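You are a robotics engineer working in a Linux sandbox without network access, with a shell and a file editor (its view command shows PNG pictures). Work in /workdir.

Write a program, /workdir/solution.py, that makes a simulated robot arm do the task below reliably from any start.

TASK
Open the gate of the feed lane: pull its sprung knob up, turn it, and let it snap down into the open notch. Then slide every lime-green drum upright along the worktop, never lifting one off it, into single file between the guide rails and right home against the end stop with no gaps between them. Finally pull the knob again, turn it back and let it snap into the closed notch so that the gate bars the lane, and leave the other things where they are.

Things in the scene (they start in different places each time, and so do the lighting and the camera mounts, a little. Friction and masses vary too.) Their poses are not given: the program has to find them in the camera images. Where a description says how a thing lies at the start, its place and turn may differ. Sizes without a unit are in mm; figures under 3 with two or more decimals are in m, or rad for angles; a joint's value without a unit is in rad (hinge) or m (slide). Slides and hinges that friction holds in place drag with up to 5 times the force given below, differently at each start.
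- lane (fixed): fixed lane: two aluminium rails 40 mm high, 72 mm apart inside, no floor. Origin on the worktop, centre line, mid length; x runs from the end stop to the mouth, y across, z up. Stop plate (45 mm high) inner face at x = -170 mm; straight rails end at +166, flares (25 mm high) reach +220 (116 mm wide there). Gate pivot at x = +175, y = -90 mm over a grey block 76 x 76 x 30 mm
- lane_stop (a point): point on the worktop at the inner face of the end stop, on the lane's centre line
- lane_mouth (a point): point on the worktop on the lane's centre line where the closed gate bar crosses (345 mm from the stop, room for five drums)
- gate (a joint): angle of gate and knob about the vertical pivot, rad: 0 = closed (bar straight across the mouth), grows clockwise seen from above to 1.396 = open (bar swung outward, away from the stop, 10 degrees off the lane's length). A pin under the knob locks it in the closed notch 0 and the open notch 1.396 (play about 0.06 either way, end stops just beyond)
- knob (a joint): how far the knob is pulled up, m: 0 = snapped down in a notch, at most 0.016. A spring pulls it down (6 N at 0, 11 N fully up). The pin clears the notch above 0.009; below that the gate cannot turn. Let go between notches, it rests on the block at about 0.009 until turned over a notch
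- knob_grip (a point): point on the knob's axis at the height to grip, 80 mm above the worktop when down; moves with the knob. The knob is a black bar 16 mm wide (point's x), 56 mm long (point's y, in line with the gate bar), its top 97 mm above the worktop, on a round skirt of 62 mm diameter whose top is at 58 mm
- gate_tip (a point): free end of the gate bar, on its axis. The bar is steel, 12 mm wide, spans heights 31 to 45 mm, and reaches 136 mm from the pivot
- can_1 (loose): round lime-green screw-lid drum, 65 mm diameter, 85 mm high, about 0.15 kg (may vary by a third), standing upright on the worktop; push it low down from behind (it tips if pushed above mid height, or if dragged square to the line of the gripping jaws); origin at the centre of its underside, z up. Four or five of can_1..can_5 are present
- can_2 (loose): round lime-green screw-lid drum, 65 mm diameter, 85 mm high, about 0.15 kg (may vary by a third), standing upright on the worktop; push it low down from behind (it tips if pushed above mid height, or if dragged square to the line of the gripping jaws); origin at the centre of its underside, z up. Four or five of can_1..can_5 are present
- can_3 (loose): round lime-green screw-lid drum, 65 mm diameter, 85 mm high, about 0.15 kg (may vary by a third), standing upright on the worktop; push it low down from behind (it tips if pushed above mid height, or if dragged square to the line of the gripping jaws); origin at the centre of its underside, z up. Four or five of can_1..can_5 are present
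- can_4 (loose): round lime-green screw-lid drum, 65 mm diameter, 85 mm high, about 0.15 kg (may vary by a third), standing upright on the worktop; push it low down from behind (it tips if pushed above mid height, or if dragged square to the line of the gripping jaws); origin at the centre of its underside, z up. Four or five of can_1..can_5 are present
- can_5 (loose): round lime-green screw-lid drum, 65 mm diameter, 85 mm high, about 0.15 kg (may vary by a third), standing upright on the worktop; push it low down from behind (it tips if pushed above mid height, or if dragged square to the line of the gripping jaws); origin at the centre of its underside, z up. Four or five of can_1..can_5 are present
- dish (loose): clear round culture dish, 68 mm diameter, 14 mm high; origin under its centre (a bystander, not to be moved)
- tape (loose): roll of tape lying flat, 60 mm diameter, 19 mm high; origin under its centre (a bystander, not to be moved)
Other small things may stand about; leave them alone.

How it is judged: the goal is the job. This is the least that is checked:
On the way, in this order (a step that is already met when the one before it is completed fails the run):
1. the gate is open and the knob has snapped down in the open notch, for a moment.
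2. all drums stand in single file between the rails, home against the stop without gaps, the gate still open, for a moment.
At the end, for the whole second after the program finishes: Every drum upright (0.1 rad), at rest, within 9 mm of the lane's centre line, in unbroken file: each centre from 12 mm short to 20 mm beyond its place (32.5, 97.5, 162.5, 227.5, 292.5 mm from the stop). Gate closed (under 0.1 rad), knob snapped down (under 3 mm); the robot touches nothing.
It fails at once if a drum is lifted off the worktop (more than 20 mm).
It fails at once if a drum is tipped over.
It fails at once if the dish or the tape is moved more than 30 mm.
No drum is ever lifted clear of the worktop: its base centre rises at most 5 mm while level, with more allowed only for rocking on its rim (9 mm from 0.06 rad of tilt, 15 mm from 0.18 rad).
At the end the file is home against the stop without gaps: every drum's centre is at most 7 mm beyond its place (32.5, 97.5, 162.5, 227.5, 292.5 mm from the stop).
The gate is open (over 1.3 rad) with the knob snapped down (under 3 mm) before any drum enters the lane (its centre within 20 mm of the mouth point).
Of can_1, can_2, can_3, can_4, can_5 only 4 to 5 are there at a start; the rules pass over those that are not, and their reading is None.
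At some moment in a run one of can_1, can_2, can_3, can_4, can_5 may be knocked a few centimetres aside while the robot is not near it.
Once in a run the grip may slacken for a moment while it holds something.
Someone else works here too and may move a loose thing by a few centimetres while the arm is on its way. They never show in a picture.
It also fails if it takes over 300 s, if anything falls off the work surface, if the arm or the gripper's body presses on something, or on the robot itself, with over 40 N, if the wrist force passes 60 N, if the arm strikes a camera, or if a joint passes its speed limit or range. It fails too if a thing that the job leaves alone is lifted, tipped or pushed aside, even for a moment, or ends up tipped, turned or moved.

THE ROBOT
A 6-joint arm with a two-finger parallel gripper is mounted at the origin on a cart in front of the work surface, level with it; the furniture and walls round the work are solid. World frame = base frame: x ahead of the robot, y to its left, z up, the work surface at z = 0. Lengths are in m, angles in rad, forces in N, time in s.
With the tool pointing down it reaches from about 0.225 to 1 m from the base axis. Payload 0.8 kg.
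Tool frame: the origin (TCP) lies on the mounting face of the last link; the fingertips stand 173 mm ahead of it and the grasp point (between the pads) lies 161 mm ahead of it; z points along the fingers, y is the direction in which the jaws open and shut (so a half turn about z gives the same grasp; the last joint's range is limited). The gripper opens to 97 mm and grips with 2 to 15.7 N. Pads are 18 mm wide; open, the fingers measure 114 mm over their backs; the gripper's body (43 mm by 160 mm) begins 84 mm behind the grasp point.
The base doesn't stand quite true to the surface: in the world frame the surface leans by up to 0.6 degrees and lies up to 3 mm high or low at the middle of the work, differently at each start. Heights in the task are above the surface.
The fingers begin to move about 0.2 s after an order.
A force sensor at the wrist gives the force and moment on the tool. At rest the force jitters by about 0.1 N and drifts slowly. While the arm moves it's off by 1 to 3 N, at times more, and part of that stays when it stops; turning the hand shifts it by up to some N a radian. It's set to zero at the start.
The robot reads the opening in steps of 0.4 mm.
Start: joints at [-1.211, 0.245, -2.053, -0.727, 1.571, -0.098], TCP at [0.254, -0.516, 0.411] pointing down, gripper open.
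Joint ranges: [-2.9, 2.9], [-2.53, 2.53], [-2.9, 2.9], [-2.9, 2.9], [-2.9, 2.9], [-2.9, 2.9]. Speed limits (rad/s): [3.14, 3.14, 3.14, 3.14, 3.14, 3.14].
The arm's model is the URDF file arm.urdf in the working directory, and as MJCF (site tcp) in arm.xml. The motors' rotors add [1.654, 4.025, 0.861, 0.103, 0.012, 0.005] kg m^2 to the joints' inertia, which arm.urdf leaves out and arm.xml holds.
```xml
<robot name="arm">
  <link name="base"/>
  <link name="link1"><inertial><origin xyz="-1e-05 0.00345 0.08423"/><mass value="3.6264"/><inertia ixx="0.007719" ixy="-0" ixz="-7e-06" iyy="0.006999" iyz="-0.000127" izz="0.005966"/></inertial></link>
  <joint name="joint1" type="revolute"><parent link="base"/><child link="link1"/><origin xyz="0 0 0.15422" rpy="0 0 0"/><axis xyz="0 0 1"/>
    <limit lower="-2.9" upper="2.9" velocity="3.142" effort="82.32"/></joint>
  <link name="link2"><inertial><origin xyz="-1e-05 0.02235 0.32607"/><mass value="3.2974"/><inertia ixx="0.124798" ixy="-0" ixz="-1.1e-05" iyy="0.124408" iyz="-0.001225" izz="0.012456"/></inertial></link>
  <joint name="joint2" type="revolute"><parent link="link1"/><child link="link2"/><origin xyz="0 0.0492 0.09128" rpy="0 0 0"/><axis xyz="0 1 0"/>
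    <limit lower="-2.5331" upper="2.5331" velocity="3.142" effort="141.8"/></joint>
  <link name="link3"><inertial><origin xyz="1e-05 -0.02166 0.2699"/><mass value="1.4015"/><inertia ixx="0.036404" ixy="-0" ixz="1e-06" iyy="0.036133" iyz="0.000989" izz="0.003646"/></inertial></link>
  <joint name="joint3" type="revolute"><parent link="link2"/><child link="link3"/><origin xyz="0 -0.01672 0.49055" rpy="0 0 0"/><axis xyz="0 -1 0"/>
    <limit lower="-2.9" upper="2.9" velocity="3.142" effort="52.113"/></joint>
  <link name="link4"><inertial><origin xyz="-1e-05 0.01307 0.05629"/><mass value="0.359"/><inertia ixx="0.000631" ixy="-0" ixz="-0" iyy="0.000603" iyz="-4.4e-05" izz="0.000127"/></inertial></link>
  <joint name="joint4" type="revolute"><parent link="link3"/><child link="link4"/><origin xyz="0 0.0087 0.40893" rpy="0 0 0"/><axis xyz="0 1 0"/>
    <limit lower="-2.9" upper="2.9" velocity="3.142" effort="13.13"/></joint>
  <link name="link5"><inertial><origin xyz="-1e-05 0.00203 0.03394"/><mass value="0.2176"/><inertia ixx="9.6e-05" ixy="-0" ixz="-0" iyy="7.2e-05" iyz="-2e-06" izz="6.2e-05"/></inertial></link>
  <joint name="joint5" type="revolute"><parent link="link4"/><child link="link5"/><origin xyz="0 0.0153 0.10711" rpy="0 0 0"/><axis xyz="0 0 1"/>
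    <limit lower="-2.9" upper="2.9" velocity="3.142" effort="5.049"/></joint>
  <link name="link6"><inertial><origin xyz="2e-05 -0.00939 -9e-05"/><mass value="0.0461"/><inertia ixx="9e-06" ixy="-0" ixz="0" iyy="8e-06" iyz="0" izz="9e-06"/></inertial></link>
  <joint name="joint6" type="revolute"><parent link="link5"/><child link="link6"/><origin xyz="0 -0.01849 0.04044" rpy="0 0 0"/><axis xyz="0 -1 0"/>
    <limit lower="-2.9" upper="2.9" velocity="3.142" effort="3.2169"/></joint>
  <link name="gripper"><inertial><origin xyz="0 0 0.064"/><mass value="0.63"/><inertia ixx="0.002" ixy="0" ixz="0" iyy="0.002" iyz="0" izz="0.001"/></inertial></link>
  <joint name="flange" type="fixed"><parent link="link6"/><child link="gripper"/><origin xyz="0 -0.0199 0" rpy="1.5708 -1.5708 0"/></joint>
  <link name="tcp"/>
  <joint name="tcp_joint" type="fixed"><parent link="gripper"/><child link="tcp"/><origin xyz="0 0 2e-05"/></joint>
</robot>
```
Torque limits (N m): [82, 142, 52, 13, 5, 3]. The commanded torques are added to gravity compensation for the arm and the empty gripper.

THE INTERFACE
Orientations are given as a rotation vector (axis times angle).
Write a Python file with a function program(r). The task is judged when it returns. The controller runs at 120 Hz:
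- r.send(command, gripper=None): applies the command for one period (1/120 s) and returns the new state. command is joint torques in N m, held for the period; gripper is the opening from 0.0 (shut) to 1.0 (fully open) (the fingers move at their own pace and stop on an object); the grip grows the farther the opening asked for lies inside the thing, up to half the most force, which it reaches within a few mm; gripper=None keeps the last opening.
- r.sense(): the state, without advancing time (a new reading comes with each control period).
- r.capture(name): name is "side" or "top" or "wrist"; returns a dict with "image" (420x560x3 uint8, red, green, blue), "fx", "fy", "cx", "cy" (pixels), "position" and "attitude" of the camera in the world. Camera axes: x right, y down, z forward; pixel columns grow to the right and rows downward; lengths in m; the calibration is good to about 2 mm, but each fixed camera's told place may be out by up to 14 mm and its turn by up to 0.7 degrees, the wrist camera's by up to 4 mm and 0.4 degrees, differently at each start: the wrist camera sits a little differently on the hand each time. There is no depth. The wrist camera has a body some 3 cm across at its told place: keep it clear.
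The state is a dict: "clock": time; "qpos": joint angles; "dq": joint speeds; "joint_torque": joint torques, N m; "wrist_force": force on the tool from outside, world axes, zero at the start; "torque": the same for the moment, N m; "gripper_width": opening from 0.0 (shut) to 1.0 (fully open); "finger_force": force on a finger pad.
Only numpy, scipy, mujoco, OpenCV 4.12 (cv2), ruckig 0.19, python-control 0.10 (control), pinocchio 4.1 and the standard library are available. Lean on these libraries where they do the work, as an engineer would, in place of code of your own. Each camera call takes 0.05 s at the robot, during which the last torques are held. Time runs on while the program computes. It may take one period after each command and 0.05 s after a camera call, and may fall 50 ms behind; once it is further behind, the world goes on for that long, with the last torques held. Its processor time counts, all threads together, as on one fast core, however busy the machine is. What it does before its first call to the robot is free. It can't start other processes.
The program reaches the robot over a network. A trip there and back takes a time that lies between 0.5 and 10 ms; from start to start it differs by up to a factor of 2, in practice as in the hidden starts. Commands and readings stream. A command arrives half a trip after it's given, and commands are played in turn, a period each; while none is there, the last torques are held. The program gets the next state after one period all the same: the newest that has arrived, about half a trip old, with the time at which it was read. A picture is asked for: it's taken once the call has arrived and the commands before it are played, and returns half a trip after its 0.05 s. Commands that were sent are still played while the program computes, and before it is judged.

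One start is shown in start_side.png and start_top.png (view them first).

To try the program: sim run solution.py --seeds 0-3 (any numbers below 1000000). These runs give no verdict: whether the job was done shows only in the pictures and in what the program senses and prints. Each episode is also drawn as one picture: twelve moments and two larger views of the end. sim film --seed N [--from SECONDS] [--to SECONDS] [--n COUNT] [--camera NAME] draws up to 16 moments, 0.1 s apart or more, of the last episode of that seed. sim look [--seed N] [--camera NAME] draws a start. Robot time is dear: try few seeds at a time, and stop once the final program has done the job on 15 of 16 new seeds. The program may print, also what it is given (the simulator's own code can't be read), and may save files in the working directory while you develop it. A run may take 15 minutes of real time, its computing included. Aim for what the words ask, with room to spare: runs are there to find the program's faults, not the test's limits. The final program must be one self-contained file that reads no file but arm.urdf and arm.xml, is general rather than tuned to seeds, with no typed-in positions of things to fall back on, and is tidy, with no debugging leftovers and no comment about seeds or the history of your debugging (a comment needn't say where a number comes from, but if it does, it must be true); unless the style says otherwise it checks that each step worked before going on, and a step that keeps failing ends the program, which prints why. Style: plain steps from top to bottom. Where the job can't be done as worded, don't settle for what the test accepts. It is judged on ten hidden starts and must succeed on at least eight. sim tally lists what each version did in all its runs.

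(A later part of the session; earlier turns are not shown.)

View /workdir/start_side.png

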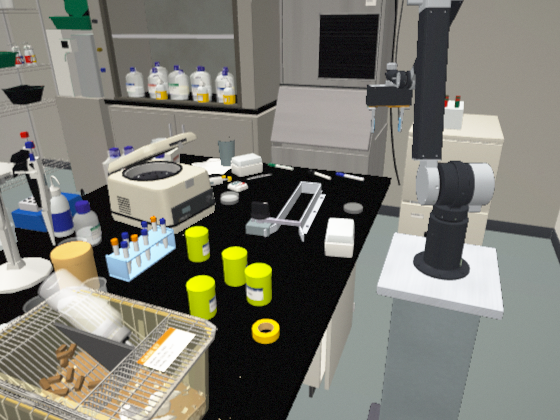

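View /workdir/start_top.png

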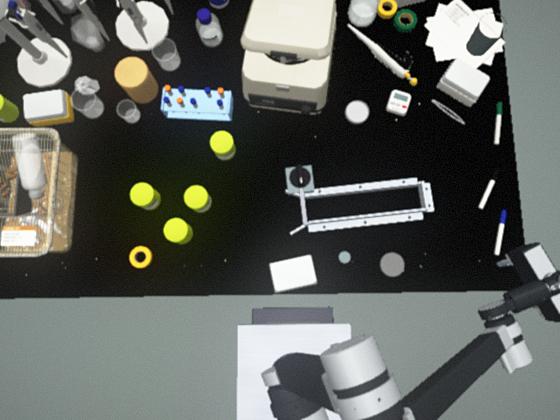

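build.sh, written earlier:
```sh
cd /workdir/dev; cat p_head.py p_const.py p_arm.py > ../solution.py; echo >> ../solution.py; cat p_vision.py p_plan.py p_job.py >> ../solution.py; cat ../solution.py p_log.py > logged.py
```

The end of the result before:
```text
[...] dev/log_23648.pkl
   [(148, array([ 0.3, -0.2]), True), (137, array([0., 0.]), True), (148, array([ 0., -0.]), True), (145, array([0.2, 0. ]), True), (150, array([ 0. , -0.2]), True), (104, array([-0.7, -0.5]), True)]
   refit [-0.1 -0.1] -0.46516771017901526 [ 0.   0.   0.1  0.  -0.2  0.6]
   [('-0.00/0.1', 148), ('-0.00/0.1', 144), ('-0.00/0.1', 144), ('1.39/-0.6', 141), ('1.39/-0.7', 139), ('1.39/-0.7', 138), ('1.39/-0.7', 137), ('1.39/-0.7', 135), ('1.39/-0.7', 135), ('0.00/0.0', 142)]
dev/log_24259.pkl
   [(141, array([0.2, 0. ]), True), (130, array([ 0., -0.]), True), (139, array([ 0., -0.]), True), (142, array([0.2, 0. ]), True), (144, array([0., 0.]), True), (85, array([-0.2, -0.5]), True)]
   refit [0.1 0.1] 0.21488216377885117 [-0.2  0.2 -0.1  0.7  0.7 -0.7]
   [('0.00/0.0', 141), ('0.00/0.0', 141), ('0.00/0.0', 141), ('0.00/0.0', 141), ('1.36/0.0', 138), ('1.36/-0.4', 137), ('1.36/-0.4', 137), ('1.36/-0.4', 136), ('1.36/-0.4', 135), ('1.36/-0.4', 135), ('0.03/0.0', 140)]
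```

```bash
cd /workdir && sed -i 's/if best < 45 or/if best < 60 or/' dev/p_vision.py && sh dev/build.sh; python -m pyflakes solution.py; sim run solution.py --seeds 1001,1005-1007 > dev/out1.txt; cat > dev/brief.py <<'EOF'
import sys,re
L=open(sys.argv[1]).read().split('\n')
for a,b in zip(L,L[1:]+['']):
    if 'worktop leans' in a or ('file, mm' in a and 'file, mm' in b and a.count('(')<b.count('(')): continue
    print(a.replace('(forces smoothed over 0.04 s; joint_speed as a share of its limit)',''))
EOF
python dev/brief.py dev/out1.txt
```

```text
seed 1001: ran (150.32 s, 2.38 s of it while the program computed)
  peaks : {'wrist_N': 14.02, 'joint_speed': 0.61}; upsets: ['grip slack at 44.2 s', 'can_2 knocked at 69.8 s', 'can_1 was moved 31 mm at 81.8 s']
  printed:
       0.2 s  found the lane and 4 drums
      37.7 s  slid a drum out of the gate's swing
      51.4 s  gate open: 1.397 rad, knob at -0.4 mm
      70.6 s  file, mm from the stop (and off centre): 62.8 (+4)
     139.0 s  file, mm from the stop (and off centre): 30.7 (+3)  94.6 (-5)  158.0 (+4)  222.0 (-6)
     148.8 s  gate shut: 0.001 rad, knob at 0.0 mm
     148.8 s  done
seed 1005: ran (164.97 s, 3.0 s of it while the program computed)
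  peaks : {'wrist_N': 13.66, 'joint_speed': 0.6}
  printed:
       0.2 s  found the lane and 5 drums
      39.1 s  slid a drum out of the gate's swing
      53.3 s  gate open: 1.394 rad, knob at -0.4 mm
     153.7 s  file, mm from the stop (and off centre): 31.3 (+4)  96.3 (+2)  160.2 (-3)  224.5 (+2)  289.2 (-2)
     163.4 s  gate shut: 0.001 rad, knob at 0.0 mm
     163.4 s  done
seed 1006: ran (177.13 s, 3.24 s of it while the program computed)
  peaks : {'wrist_N': 13.02, 'joint_speed': 0.58}; upsets: ['can_1 was moved 27 mm at 7.4 s', 'can_3 knocked at 36.6 s', 'grip slack at 43.9 s']
  printed:
       0.2 s  found the lane and 5 drums
      36.6 s  slid a drum out of the gate's swing
      44.5 s  the knob would not turn
      58.3 s  gate open: 1.391 rad, knob at -0.4 mm
     165.8 s  file, mm from the stop (and off centre): 30.9 (+5)  94.6 (-6)  157.3 (-3)  220.2 (+4)  284.6 (-3)
     175.6 s  gate shut: 0.004 rad, knob at 0.0 mm
     175.6 s  done
seed 1007: ran (149.55 s, 2.56 s of it while the program computed)
  peaks : {'wrist_N': 13.63, 'joint_speed': 0.64}; upsets: ['can_1 was moved 19 mm at 3.6 s', 'can_1 knocked at 25.7 s', 'grip slack at 47.2 s']
  printed:
       0.2 s  found the lane and 4 drums
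      38.9 s  slid a drum out of the gate's swing
      47.5 s  the knob would not turn
      59.9 s  gate open: 1.393 rad, knob at -0.7 mm
     138.2 s  file, mm from the stop (and off centre): 30.6 (+3)  94.0 (-2)  157.8 (+1)  221.7 (-6)
     148.0 s  gate shut: -0.000 rad, knob at 0.0 mm
     148.0 s  done
seed 1001 drawn, picture: /workdir/pics/film_17_1001.png
seed 1005 drawn, picture: /workdir/pics/film_17_1005.png
seed 1006 drawn, picture: /workdir/pics/film_17_1006.png
seed 1007 drawn, picture: /workdir/pics/film_17_1007.png
4 run
```

```bash
cd /workdir && sim run solution.py --seeds 1008-1011 > dev/out2.txt; python dev/brief.py dev/out2.txt
```

View /workdir/pics/film_17_1006.png

```text
seed 1008: ran (161.86 s, 3.29 s of it while the program computed)
  peaks : {'wrist_N': 15.27, 'joint_speed': 0.6}; upsets: ['can_1 was moved 19 mm at 2.2 s', 'can_3 knocked at 19.3 s', 'grip slack at 35.7 s']
  printed:
       0.2 s  found the lane and 5 drums
      37.1 s  slid a drum out of the gate's swing
      51.0 s  gate open: 1.393 rad, knob at -0.4 mm
     150.5 s  file, mm from the stop (and off centre): 30.7 (+3)  95.7 (+2)  159.7 (+4)  223.9 (+4)  287.2 (-6)
     160.3 s  gate shut: 0.000 rad, knob at 0.0 mm
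     160.3 s  done
seed 1009: ran (136.34 s, 2.03 s of it while the program computed)
  peaks : {'wrist_N': 12.68, 'joint_speed': 0.58}; upsets: ['can_2 was moved 32 mm at 7.9 s', 'can_2 knocked at 8.0 s']
  printed:
       0.2 s  found the lane and 4 drums
      42.3 s  gate open: 1.391 rad, knob at -0.4 mm
     125.0 s  file, mm from the stop (and off centre): 30.7 (-3)  95.8 (+1)  160.4 (+3)  224.8 (-1)
     134.8 s  gate shut: 0.000 rad, knob at 0.5 mm
     134.8 s  done
seed 1010: ran (137.6 s, 2.24 s of it while the program computed)
  peaks : {'wrist_N': 14.18, 'joint_speed': 0.57}; upsets: ['can_5 knocked at 34.6 s']
  printed:
       0.2 s  found the lane and 4 drums
      41.7 s  gate open: 1.395 rad, knob at -0.4 mm
     126.3 s  file, mm from the stop (and off centre): 30.6 (+5)  95.5 (+2)  160.1 (-2)  224.8 (-2)
     136.1 s  gate shut: 0.000 rad, knob at 0.0 mm
     136.1 s  done
seed 1011: ran (169.43 s, 3.17 s of it while the program computed)
  peaks : {'wrist_N': 13.8, 'joint_speed': 0.57}; upsets: ['can_1 was moved 32 mm at 7.2 s', 'can_1 knocked at 18.3 s', 'grip slack at 34.9 s']
  printed:
       0.2 s  found the lane and 5 drums
      36.1 s  the knob would not turn
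      50.3 s  gate open: 1.395 rad, knob at -0.4 mm
     158.1 s  file, mm from the stop (and off centre): 31.3 (+4)  95.8 (-4)  158.8 (+4)  222.3 (+0)  287.0 (-2)
     167.9 s  gate shut: 0.000 rad, knob at 0.4 mm
     167.9 s  done
seed 1008 drawn, picture: /workdir/pics/film_21_1008.png
seed 1009 drawn, picture: /workdir/pics/film_21_1009.png
seed 1010 drawn, picture: /workdir/pics/film_21_1010.png
seed 1011 drawn, picture: /workdir/pics/film_21_1011.png
4 run
```

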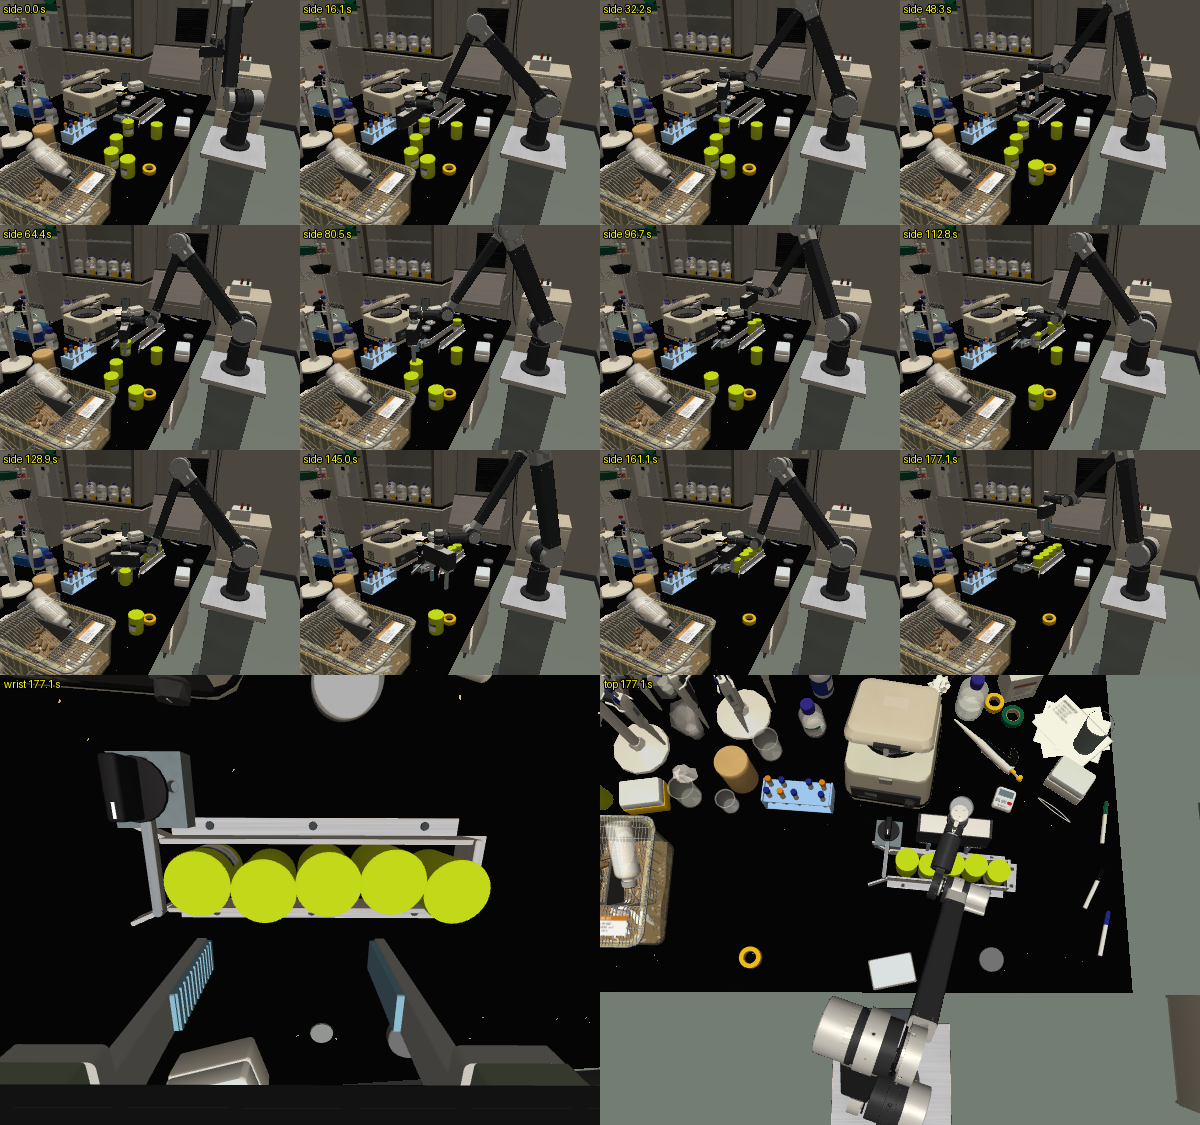

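```bash
cd /workdir && sim run solution.py --seeds 1012-1015 > dev/out3.txt; python dev/brief.py dev/out3.txt
```

```text
seed 1012: ran (155.5 s, 3.16 s of it while the program computed)
  peaks : {'wrist_N': 14.09, 'joint_speed': 0.57}; upsets: ['can_3 knocked at 26.1 s']
  printed:
       0.2 s  found the lane and 5 drums
      42.4 s  gate open: 1.387 rad, knob at -0.4 mm
     143.9 s  file, mm from the stop (and off centre): 31.2 (+0)  96.1 (-5)  159.8 (+3)  223.4 (-0)  288.1 (-3)
     154.0 s  gate shut: 0.016 rad, knob at 0.0 mm
     154.0 s  done
seed 1013: ran (186.95 s, 3.99 s of it while the program computed)
  peaks : {'wrist_N': 13.02, 'joint_speed': 0.56}; upsets: ['can_1 was moved 30 mm at 8.7 s', 'can_2 knocked at 40.1 s']
  printed:
       0.2 s  found the lane and 5 drums
      38.7 s  slid a drum out of the gate's swing
      47.9 s  slid a drum out of the gate's swing
      58.5 s  slid a drum out of the gate's swing
      73.3 s  gate open: 1.394 rad, knob at -0.4 mm
     175.6 s  file, mm from the stop (and off centre): 30.6 (-5)  94.0 (+4)  158.4 (-2)  221.9 (-5)  285.9 (-0)
     185.4 s  gate shut: 0.000 rad, knob at 0.0 mm
     185.4 s  done
seed 1014: ran (161.47 s, 2.72 s of it while the program computed)
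  peaks : {'wrist_N': 14.51, 'joint_speed': 0.63}; upsets: ['can_5 knocked at 47.4 s', 'grip slack at 48.9 s']
  printed:
       0.2 s  found the lane and 4 drums
      39.4 s  slid a drum out of the gate's swing
      49.1 s  the knob would not turn
      59.5 s  slid a drum out of the gate's swing
      72.0 s  gate open: 1.384 rad, knob at 0.0 mm
     150.2 s  file, mm from the stop (and off centre): 31.0 (+2)  95.8 (+4)  159.6 (+4)  223.7 (+1)
     159.9 s  gate shut: 0.000 rad, knob at 0.5 mm
     159.9 s  done
seed 1015: ran (135.53 s, 2.38 s of it while the program computed)
  peaks : {'wrist_N': 14.67, 'joint_speed': 0.59}; upsets: ['can_1 was moved 29 mm at 2.7 s', 'grip slack at 39.3 s', 'can_5 knocked at 63.8 s']
  printed:
       0.2 s  found the lane and 4 drums
      42.3 s  gate open: 1.390 rad, knob at -0.5 mm
     124.2 s  file, mm from the stop (and off centre): 31.0 (-5)  94.2 (+5)  157.0 (+5)  220.7 (-1)
     134.0 s  gate shut: 0.000 rad, knob at 0.4 mm
     134.0 s  done
seed 1012 drawn, picture: /workdir/pics/film_25_1012.png
seed 1013 drawn, picture: /workdir/pics/film_25_1013.png
seed 1014 drawn, picture: /workdir/pics/film_25_1014.png
seed 1015 drawn, picture: /workdir/pics/film_25_1015.png
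4 run
```

```bash
cd /workdir && sim run solution.py --seeds 1016-1020 > dev/out4.txt; python dev/brief.py dev/out4.txt; sim tally solution.py; python - <<'EOF'
import cv2,glob,numpy as np
T=[];D=[]
for s in range(1005,1021):
    im=cv2.imread(glob.glob(f'pics/film_*_{s}.png')[0]); t=im[740:940,70:520].copy(); cv2.putText(t,str(s),(380,20),0,.6,(255,255,255)); T.append(t)
    a,b=im[:225,:300],im[450:675,900:]; d=(a//3).copy(); d[cv2.absdiff(a,b).max(2)>30]=(0,0,255); D.append(cv2.resize(d[70:200,:220],(450,266),interpolation=cv2.INTER_NEAREST))
for n,X in (('a',T),('b',D)): cv2.imwrite(f'pics/{n}.png',np.vstack([np.hstack(X[4*i:4*i+4]) for i in range(4)]))
EOF
```

View /workdir/pics/a.png

View /workdir/pics/b.png

```text
seed 1016: ran (139.57 s, 2.04 s of it while the program computed)
  peaks : {'wrist_N': 14.69, 'joint_speed': 0.58}; upsets: ['can_1 was moved 24 mm at 7.5 s', 'can_4 knocked at 61.0 s']
  printed:
       0.2 s  found the lane and 4 drums
      41.9 s  gate open: 1.392 rad, knob at -0.4 mm
      61.8 s  file, mm from the stop (and off centre): 93.4 (-5)
     128.3 s  file, mm from the stop (and off centre): 30.9 (-5)  94.3 (+5)  158.5 (-3)  222.7 (+5)
     138.1 s  gate shut: 0.000 rad, knob at 0.4 mm
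     138.1 s  done
seed 1017: ran (142.53 s, 2.26 s of it while the program computed)
  peaks : {'wrist_N': 13.25, 'joint_speed': 0.6}; upsets: ['can_5 knocked at 16.1 s']
  printed:
       0.2 s  found the lane and 4 drums
      42.5 s  gate open: 1.384 rad, knob at 0.0 mm
     131.2 s  file, mm from the stop (and off centre): 30.9 (-0)  94.4 (+4)  156.5 (-6)  220.1 (-3)
     141.0 s  gate shut: 0.000 rad, knob at 0.4 mm
     141.0 s  done
seed 1018: ran (144.46 s, 2.26 s of it while the program computed)
  peaks : {'wrist_N': 13.45, 'joint_speed': 0.64}; upsets: ['can_5 knocked at 14.4 s']
  printed:
       0.2 s  found the lane and 4 drums
      39.6 s  slid a drum out of the gate's swing
      53.8 s  gate open: 1.395 rad, knob at -0.2 mm
     133.1 s  file, mm from the stop (and off centre): 31.4 (-4)  96.3 (+0)  160.5 (+4)  224.8 (+2)
     142.9 s  gate shut: 0.000 rad, knob at 0.5 mm
     142.9 s  done
seed 1019: ran (147.22 s, 2.17 s of it while the program computed)
  peaks : {'wrist_N': 15.0, 'joint_speed': 0.61}; upsets: ['can_2 was moved 17 mm at 3.3 s', 'can_3 knocked at 36.1 s', 'grip slack at 43.4 s']
  printed:
       0.2 s  found the lane and 4 drums
      35.8 s  slid a drum out of the gate's swing
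      43.6 s  the knob would not turn
      57.2 s  gate open: 1.389 rad, knob at -0.4 mm
     135.9 s  file, mm from the stop (and off centre): 31.1 (+5)  95.8 (+4)  160.3 (+5)  224.4 (-5)
     145.7 s  gate shut: 0.000 rad, knob at 0.4 mm
     145.7 s  done
seed 1020: ran (156.67 s, 2.92 s of it while the program computed)
  peaks : {'wrist_N': 15.76, 'joint_speed': 0.55}; upsets: ['can_4 knocked at 25.9 s']
  printed:
       0.2 s  found the lane and 5 drums
      42.3 s  gate open: 1.387 rad, knob at 0.0 mm
     145.1 s  file, mm from the stop (and off centre): 31.2 (+3)  96.2 (+5)  159.5 (-1)  223.8 (-2)  287.4 (+2)
     155.1 s  gate shut: 0.000 rad, knob at 0.4 mm
     155.1 s  done
seed 1016 drawn, picture: /workdir/pics/film_30_1016.png
seed 1017 drawn, picture: /workdir/pics/film_30_1017.png
seed 1018 drawn, picture: /workdir/pics/film_30_1018.png
seed 1019 drawn, picture: /workdir/pics/film_30_1019.png
seed 1020 drawn, picture: /workdir/pics/film_30_1020.png
5 run

version 1, dev/probe1.py: 1 runs, on seeds 9; peak wrist force 0 N, highest fall 0 mm, largest shift of a thing to be left alone 0 mm
version 2, dev/logged.py: 1 runs, on seeds 9; peak wrist force 24 N, highest fall 0 mm, largest shift of a thing to be left alone 0 mm
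version 3, dev/logged.py: 1 runs, on seeds 9; peak wrist force 23 N, highest fall 2 mm, largest shift of a thing to be left alone 0 mm
version 4, dev/logged.py: 2 runs, on seeds 20,26; peak wrist force 24 N, highest fall 0 mm, largest shift of a thing to be left alone 0 mm
version 5, dev/logged.py: 4 runs, on seeds 11,18,41,50; peak wrist force 15 N, highest fall 0 mm, largest shift of a thing to be left alone 0 mm
version 6, solution.py: 4 runs, on seeds 1001-1004; peak wrist force 15 N, highest fall 0 mm, largest shift of a thing to be left alone 0 mm
version 7, solution.py as it stands: 17 runs, on seeds 1001,1005-1020; peak wrist force 16 N, highest fall 0 mm, largest shift of a thing to be left alone 13 mm
```

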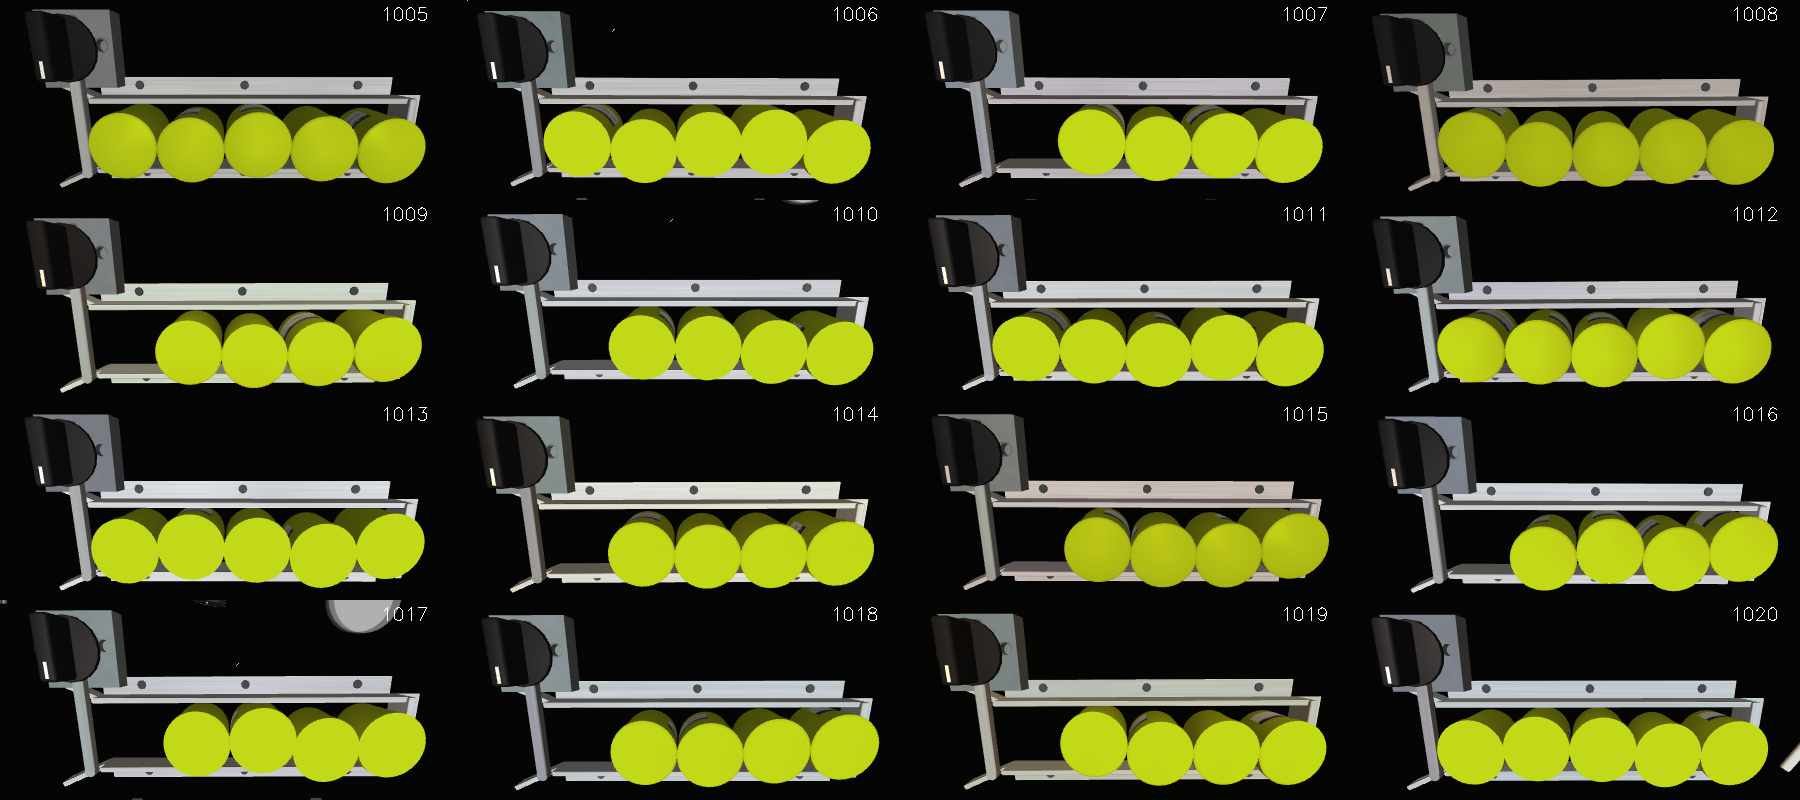

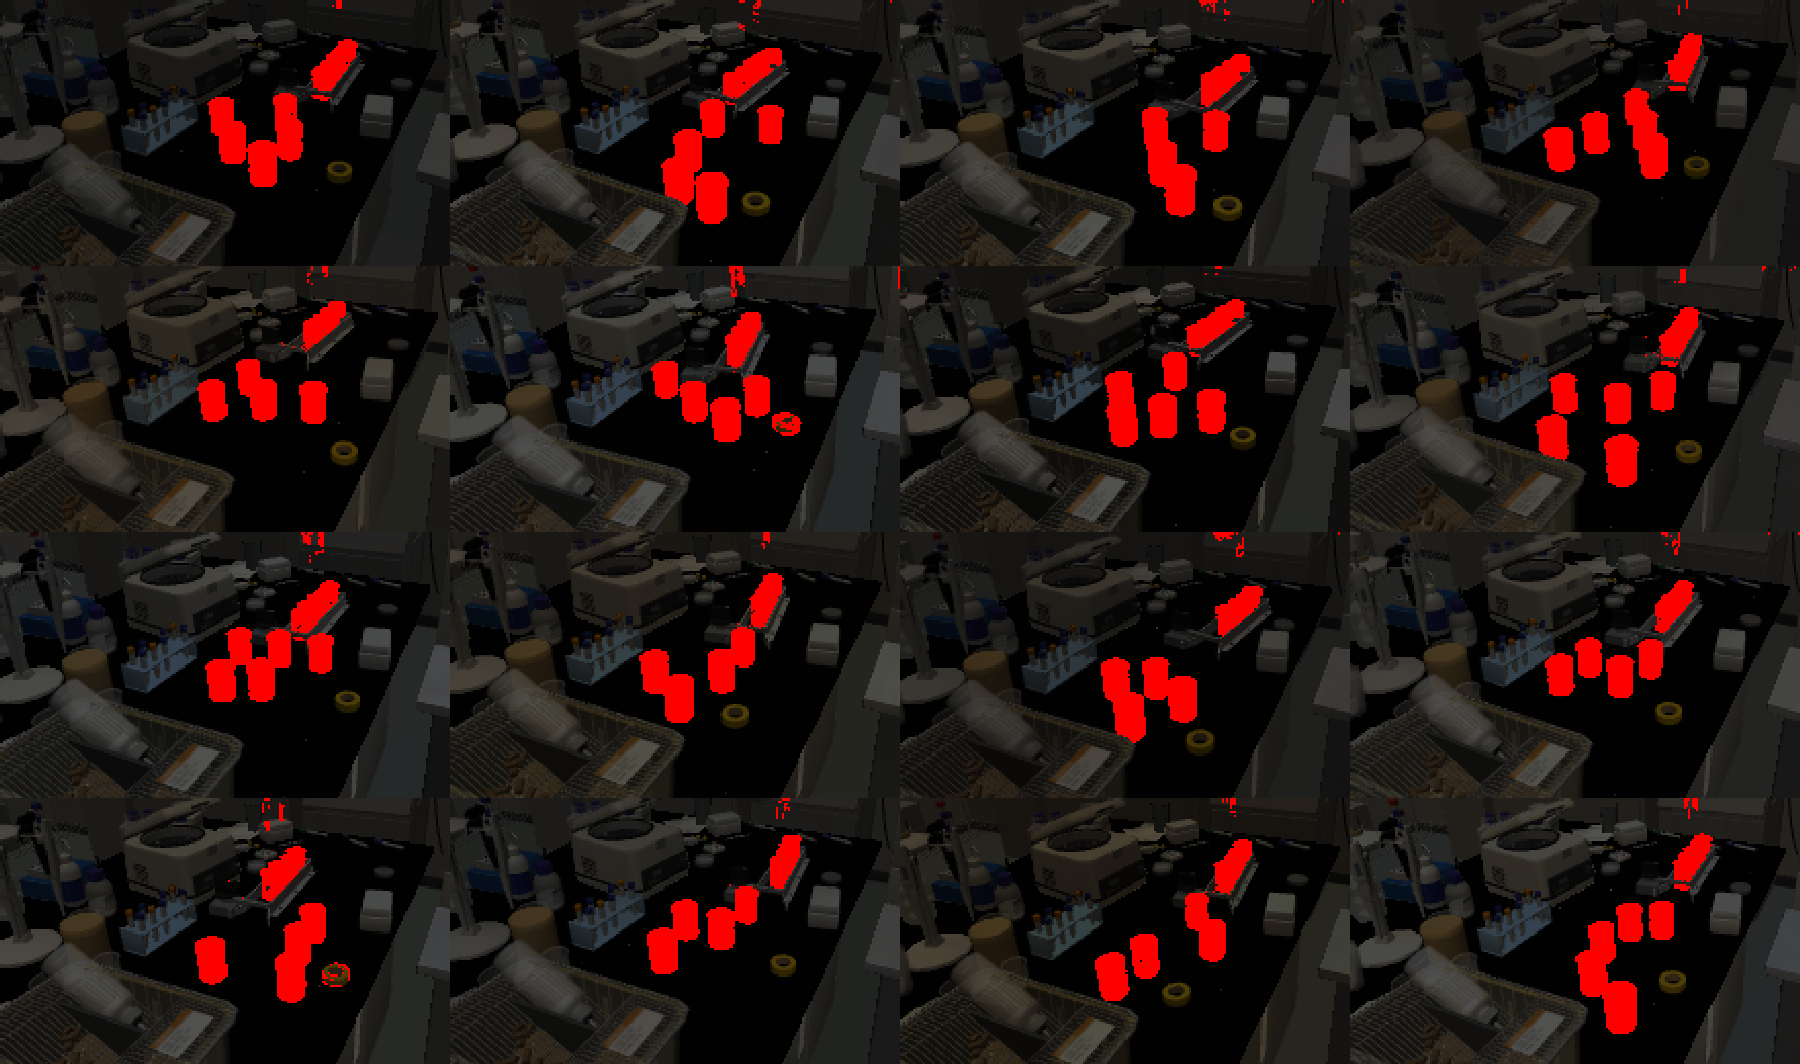

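```bash
cd /workdir && sim film --seed 1010 --from 34.2 --to 35.4 --n 4 --camera top; sim film --seed 1017 --from 15.7 --to 16.9 --n 4 --camera top; python - <<'EOF'
import cv2,glob,numpy as np
for s in (1010,1017):
    im=cv2.imread(glob.glob(f'pics/film_*_{s}.png')[0]).astype(int); T=[im[225*(k//4):225*(k//4)+225,300*(k%4):300*(k%4)+300] for k in range(12)]
    for t in T:
        m=(t[...,2]>150)&(t[...,2]-t[...,1]>25)&(t[...,2]-t[...,0]>90); m[:135]=0; m[:,:140]=0; m[180:]=0; m[:,200:]=0
        print(s,m.sum(),np.argwhere(m).mean(0).round(1) if m.any() else None)
EOF
```

```text
picture: /workdir/pics/part_1_1010.png
picture: /workdir/pics/part_2_1017.png
1010 43 [145.1 162.7]
1010 43 [145.1 162.7]
1010 43 [145.1 162.7]
1010 49 [146.  164.6]
1010 49 [146.  164.6]
1010 49 [146.  164.6]
1010 49 [146.  164.6]
1010 49 [146.  164.6]
1010 49 [146.  164.6]
1010 49 [146.  164.6]
1010 49 [146.  164.6]
1010 49 [146.  164.6]
1017 57 [154.6 163.5]
1017 57 [154.6 163.5]
1017 36 [154.6 165.8]
1017 36 [154.6 165.8]
1017 36 [154.6 165.8]
1017 36 [154.6 165.8]
1017 36 [154.6 165.8]
1017 36 [154.6 165.8]
1017 36 [154.6 165.8]
1017 58 [154.6 163.6]
1017 58 [154.6 163.6]
1017 58 [154.6 163.6]
```

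View /workdir/pics/part_1_1010.png

View /workdir/pics/part_2_1017.png

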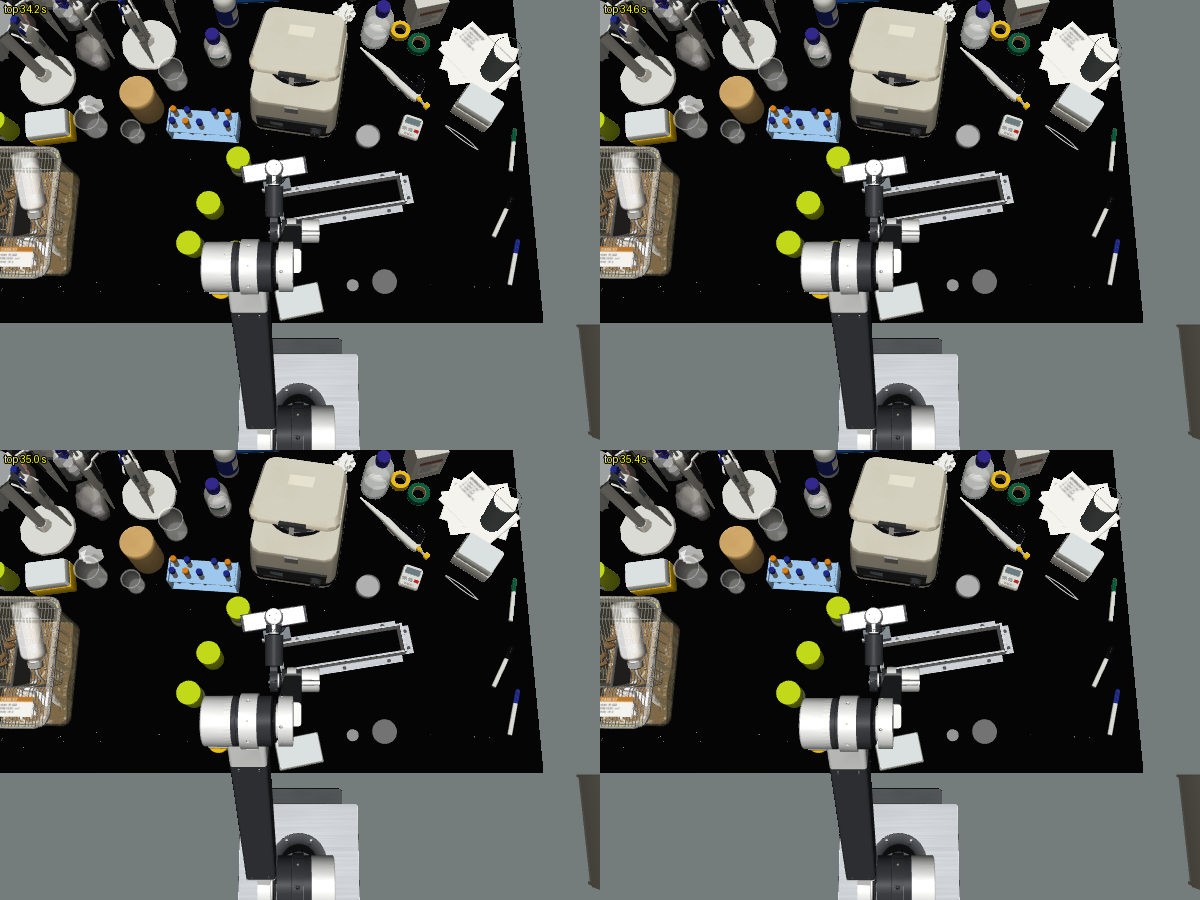

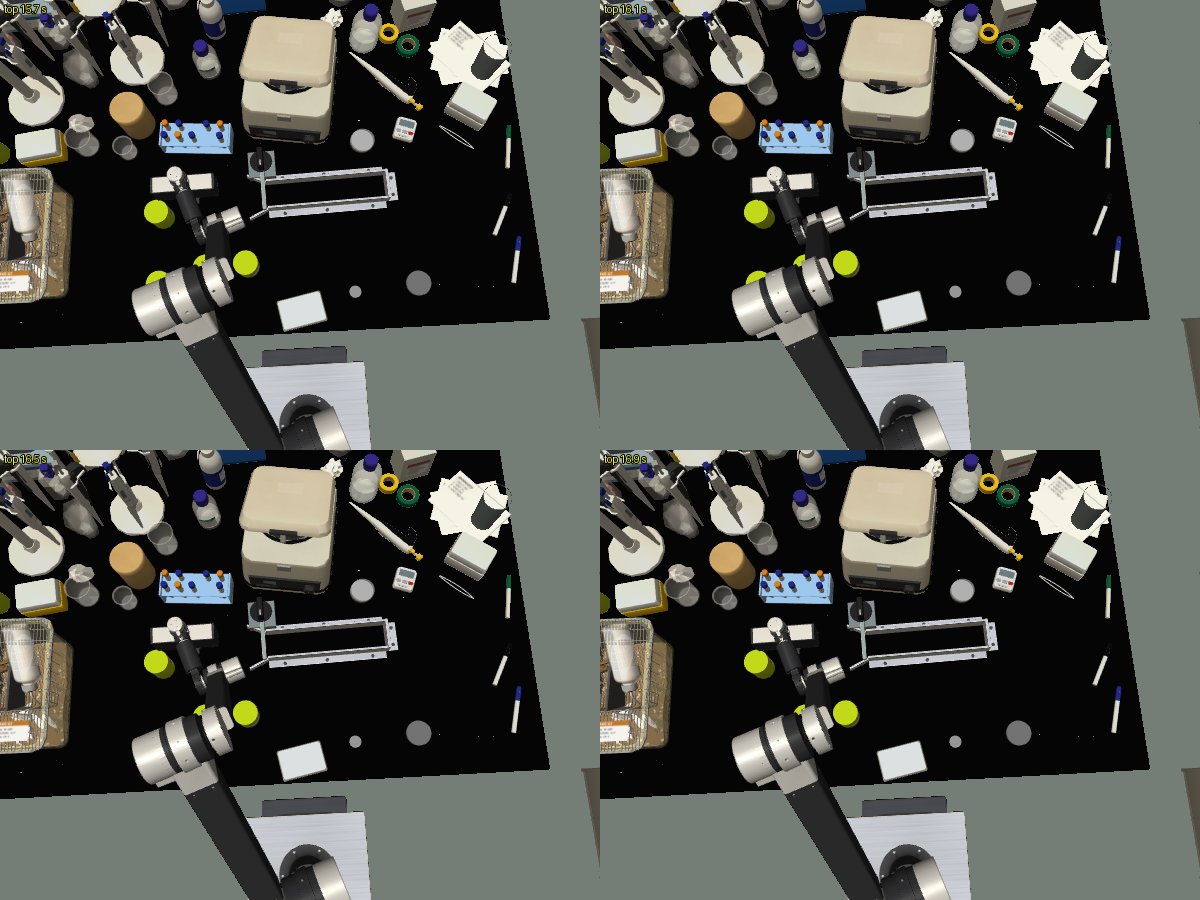

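```bash
cd /workdir && sim film --seed 1010 --from 34.4 --to 35.6 --n 4 --camera side; sim film --seed 1017 --from 15.9 --to 17.1 --n 4 --camera side;  sim film --seed 1017 --from 17.1 --to 141 --n 4 --camera side; python - <<'EOF'
import cv2,glob,numpy as np
R=[]
for f,(cx,cy) in zip(['pics/part_3_1010.png','pics/part_4_1017.png','pics/part_5_1017.png'],[(326,290),(326,308),(326,308)]):
    im=cv2.imread(f); row=[]
    for k in range(4):
        t=im[450*(k//2):,600*(k%2):][cy-55:cy+35,cx-65:cx+35]; m=(t[...,2].astype(int)-t[...,1]>20)&(t[...,2].astype(int)-t[...,0]>60); p=np.argwhere(m); print(f,k,p.min(0),p.max(0))
        t=cv2.resize(t,None,fx=4,fy=4,interpolation=cv2.INTER_NEAREST); t[:,::40]=90; row.append(t)
    R.append(np.hstack(row))
cv2.imwrite('pics/a.png',np.vstack(R))
EOF
```

View /workdir/pics/a.png

```text
picture: /workdir/pics/part_3_1010.png
picture: /workdir/pics/part_4_1017.png
picture: /workdir/pics/part_5_1017.png
pics/part_3_1010.png 0 [48 53] [67 77]
pics/part_3_1010.png 1 [50 56] [69 80]
pics/part_3_1010.png 2 [50 57] [69 81]
pics/part_3_1010.png 3 [50 57] [69 81]
pics/part_4_1017.png 0 [49 53] [70 79]
pics/part_4_1017.png 1 [49 59] [70 79]
pics/part_4_1017.png 2 [49 63] [70 80]
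pics/part_4_1017.png 3 [49 63] [70 80]
pics/part_5_1017.png 0 [49 63] [70 80]
pics/part_5_1017.png 1 [49 63] [70 80]
pics/part_5_1017.png 2 [49 63] [70 80]
pics/part_5_1017.png 3 [48 54] [70 80]
```

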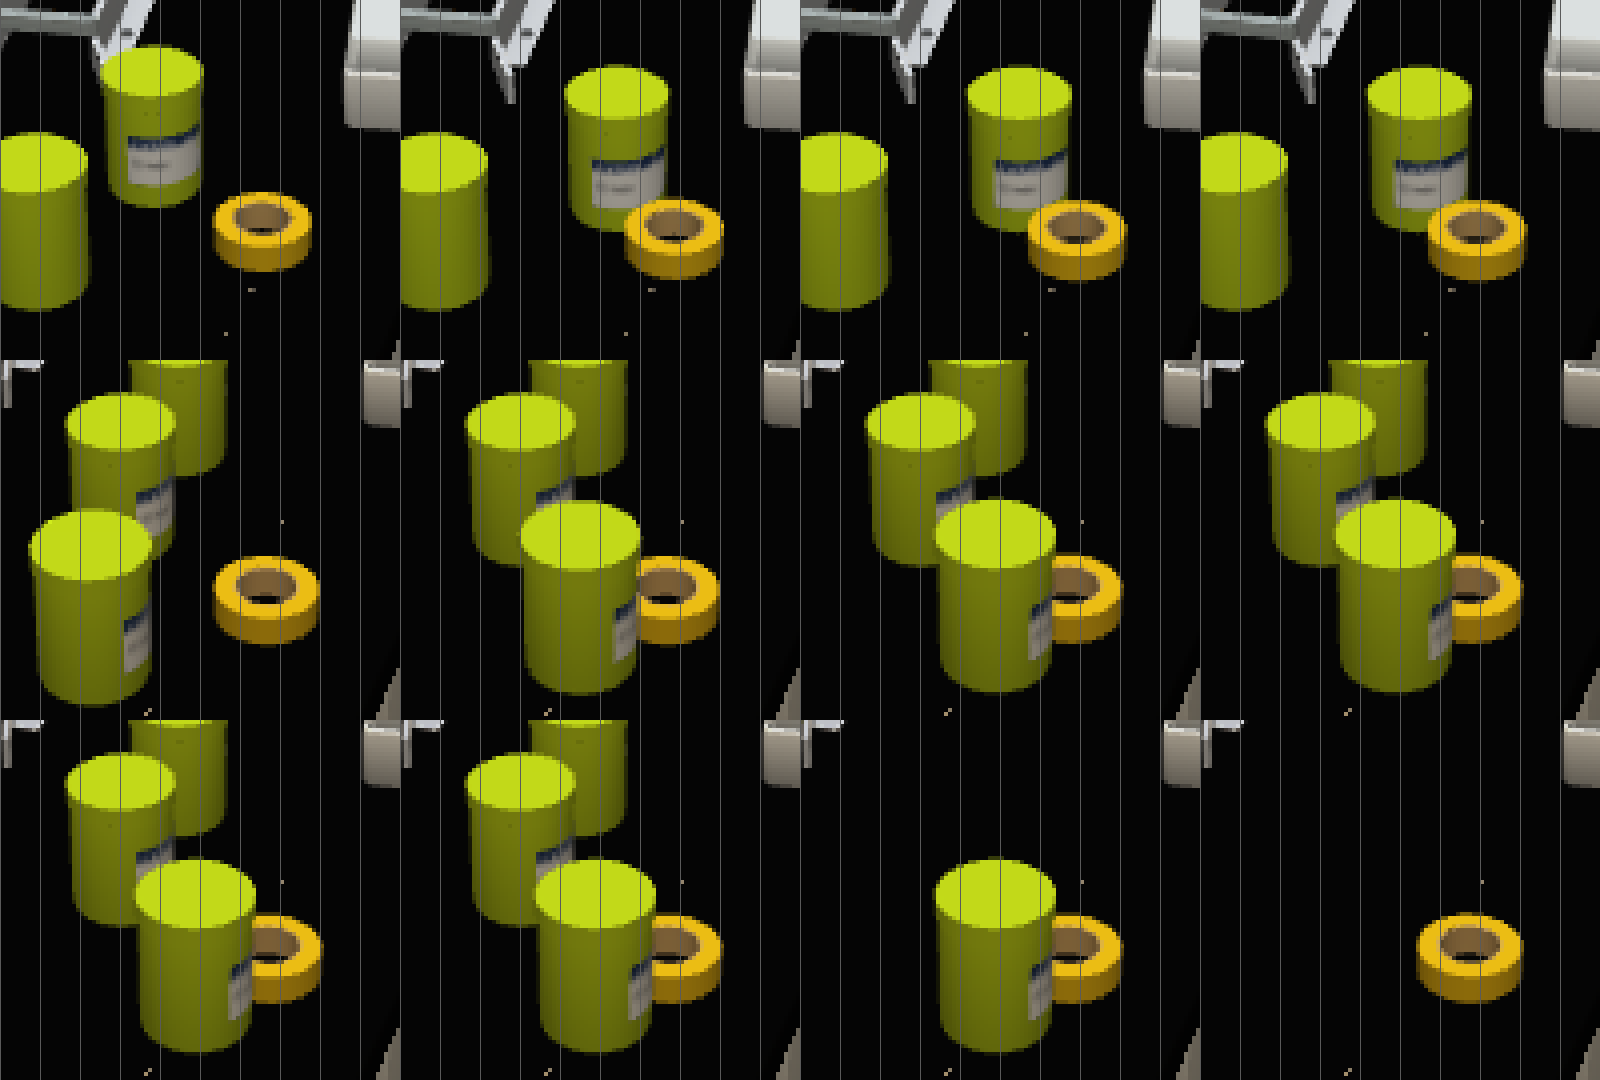

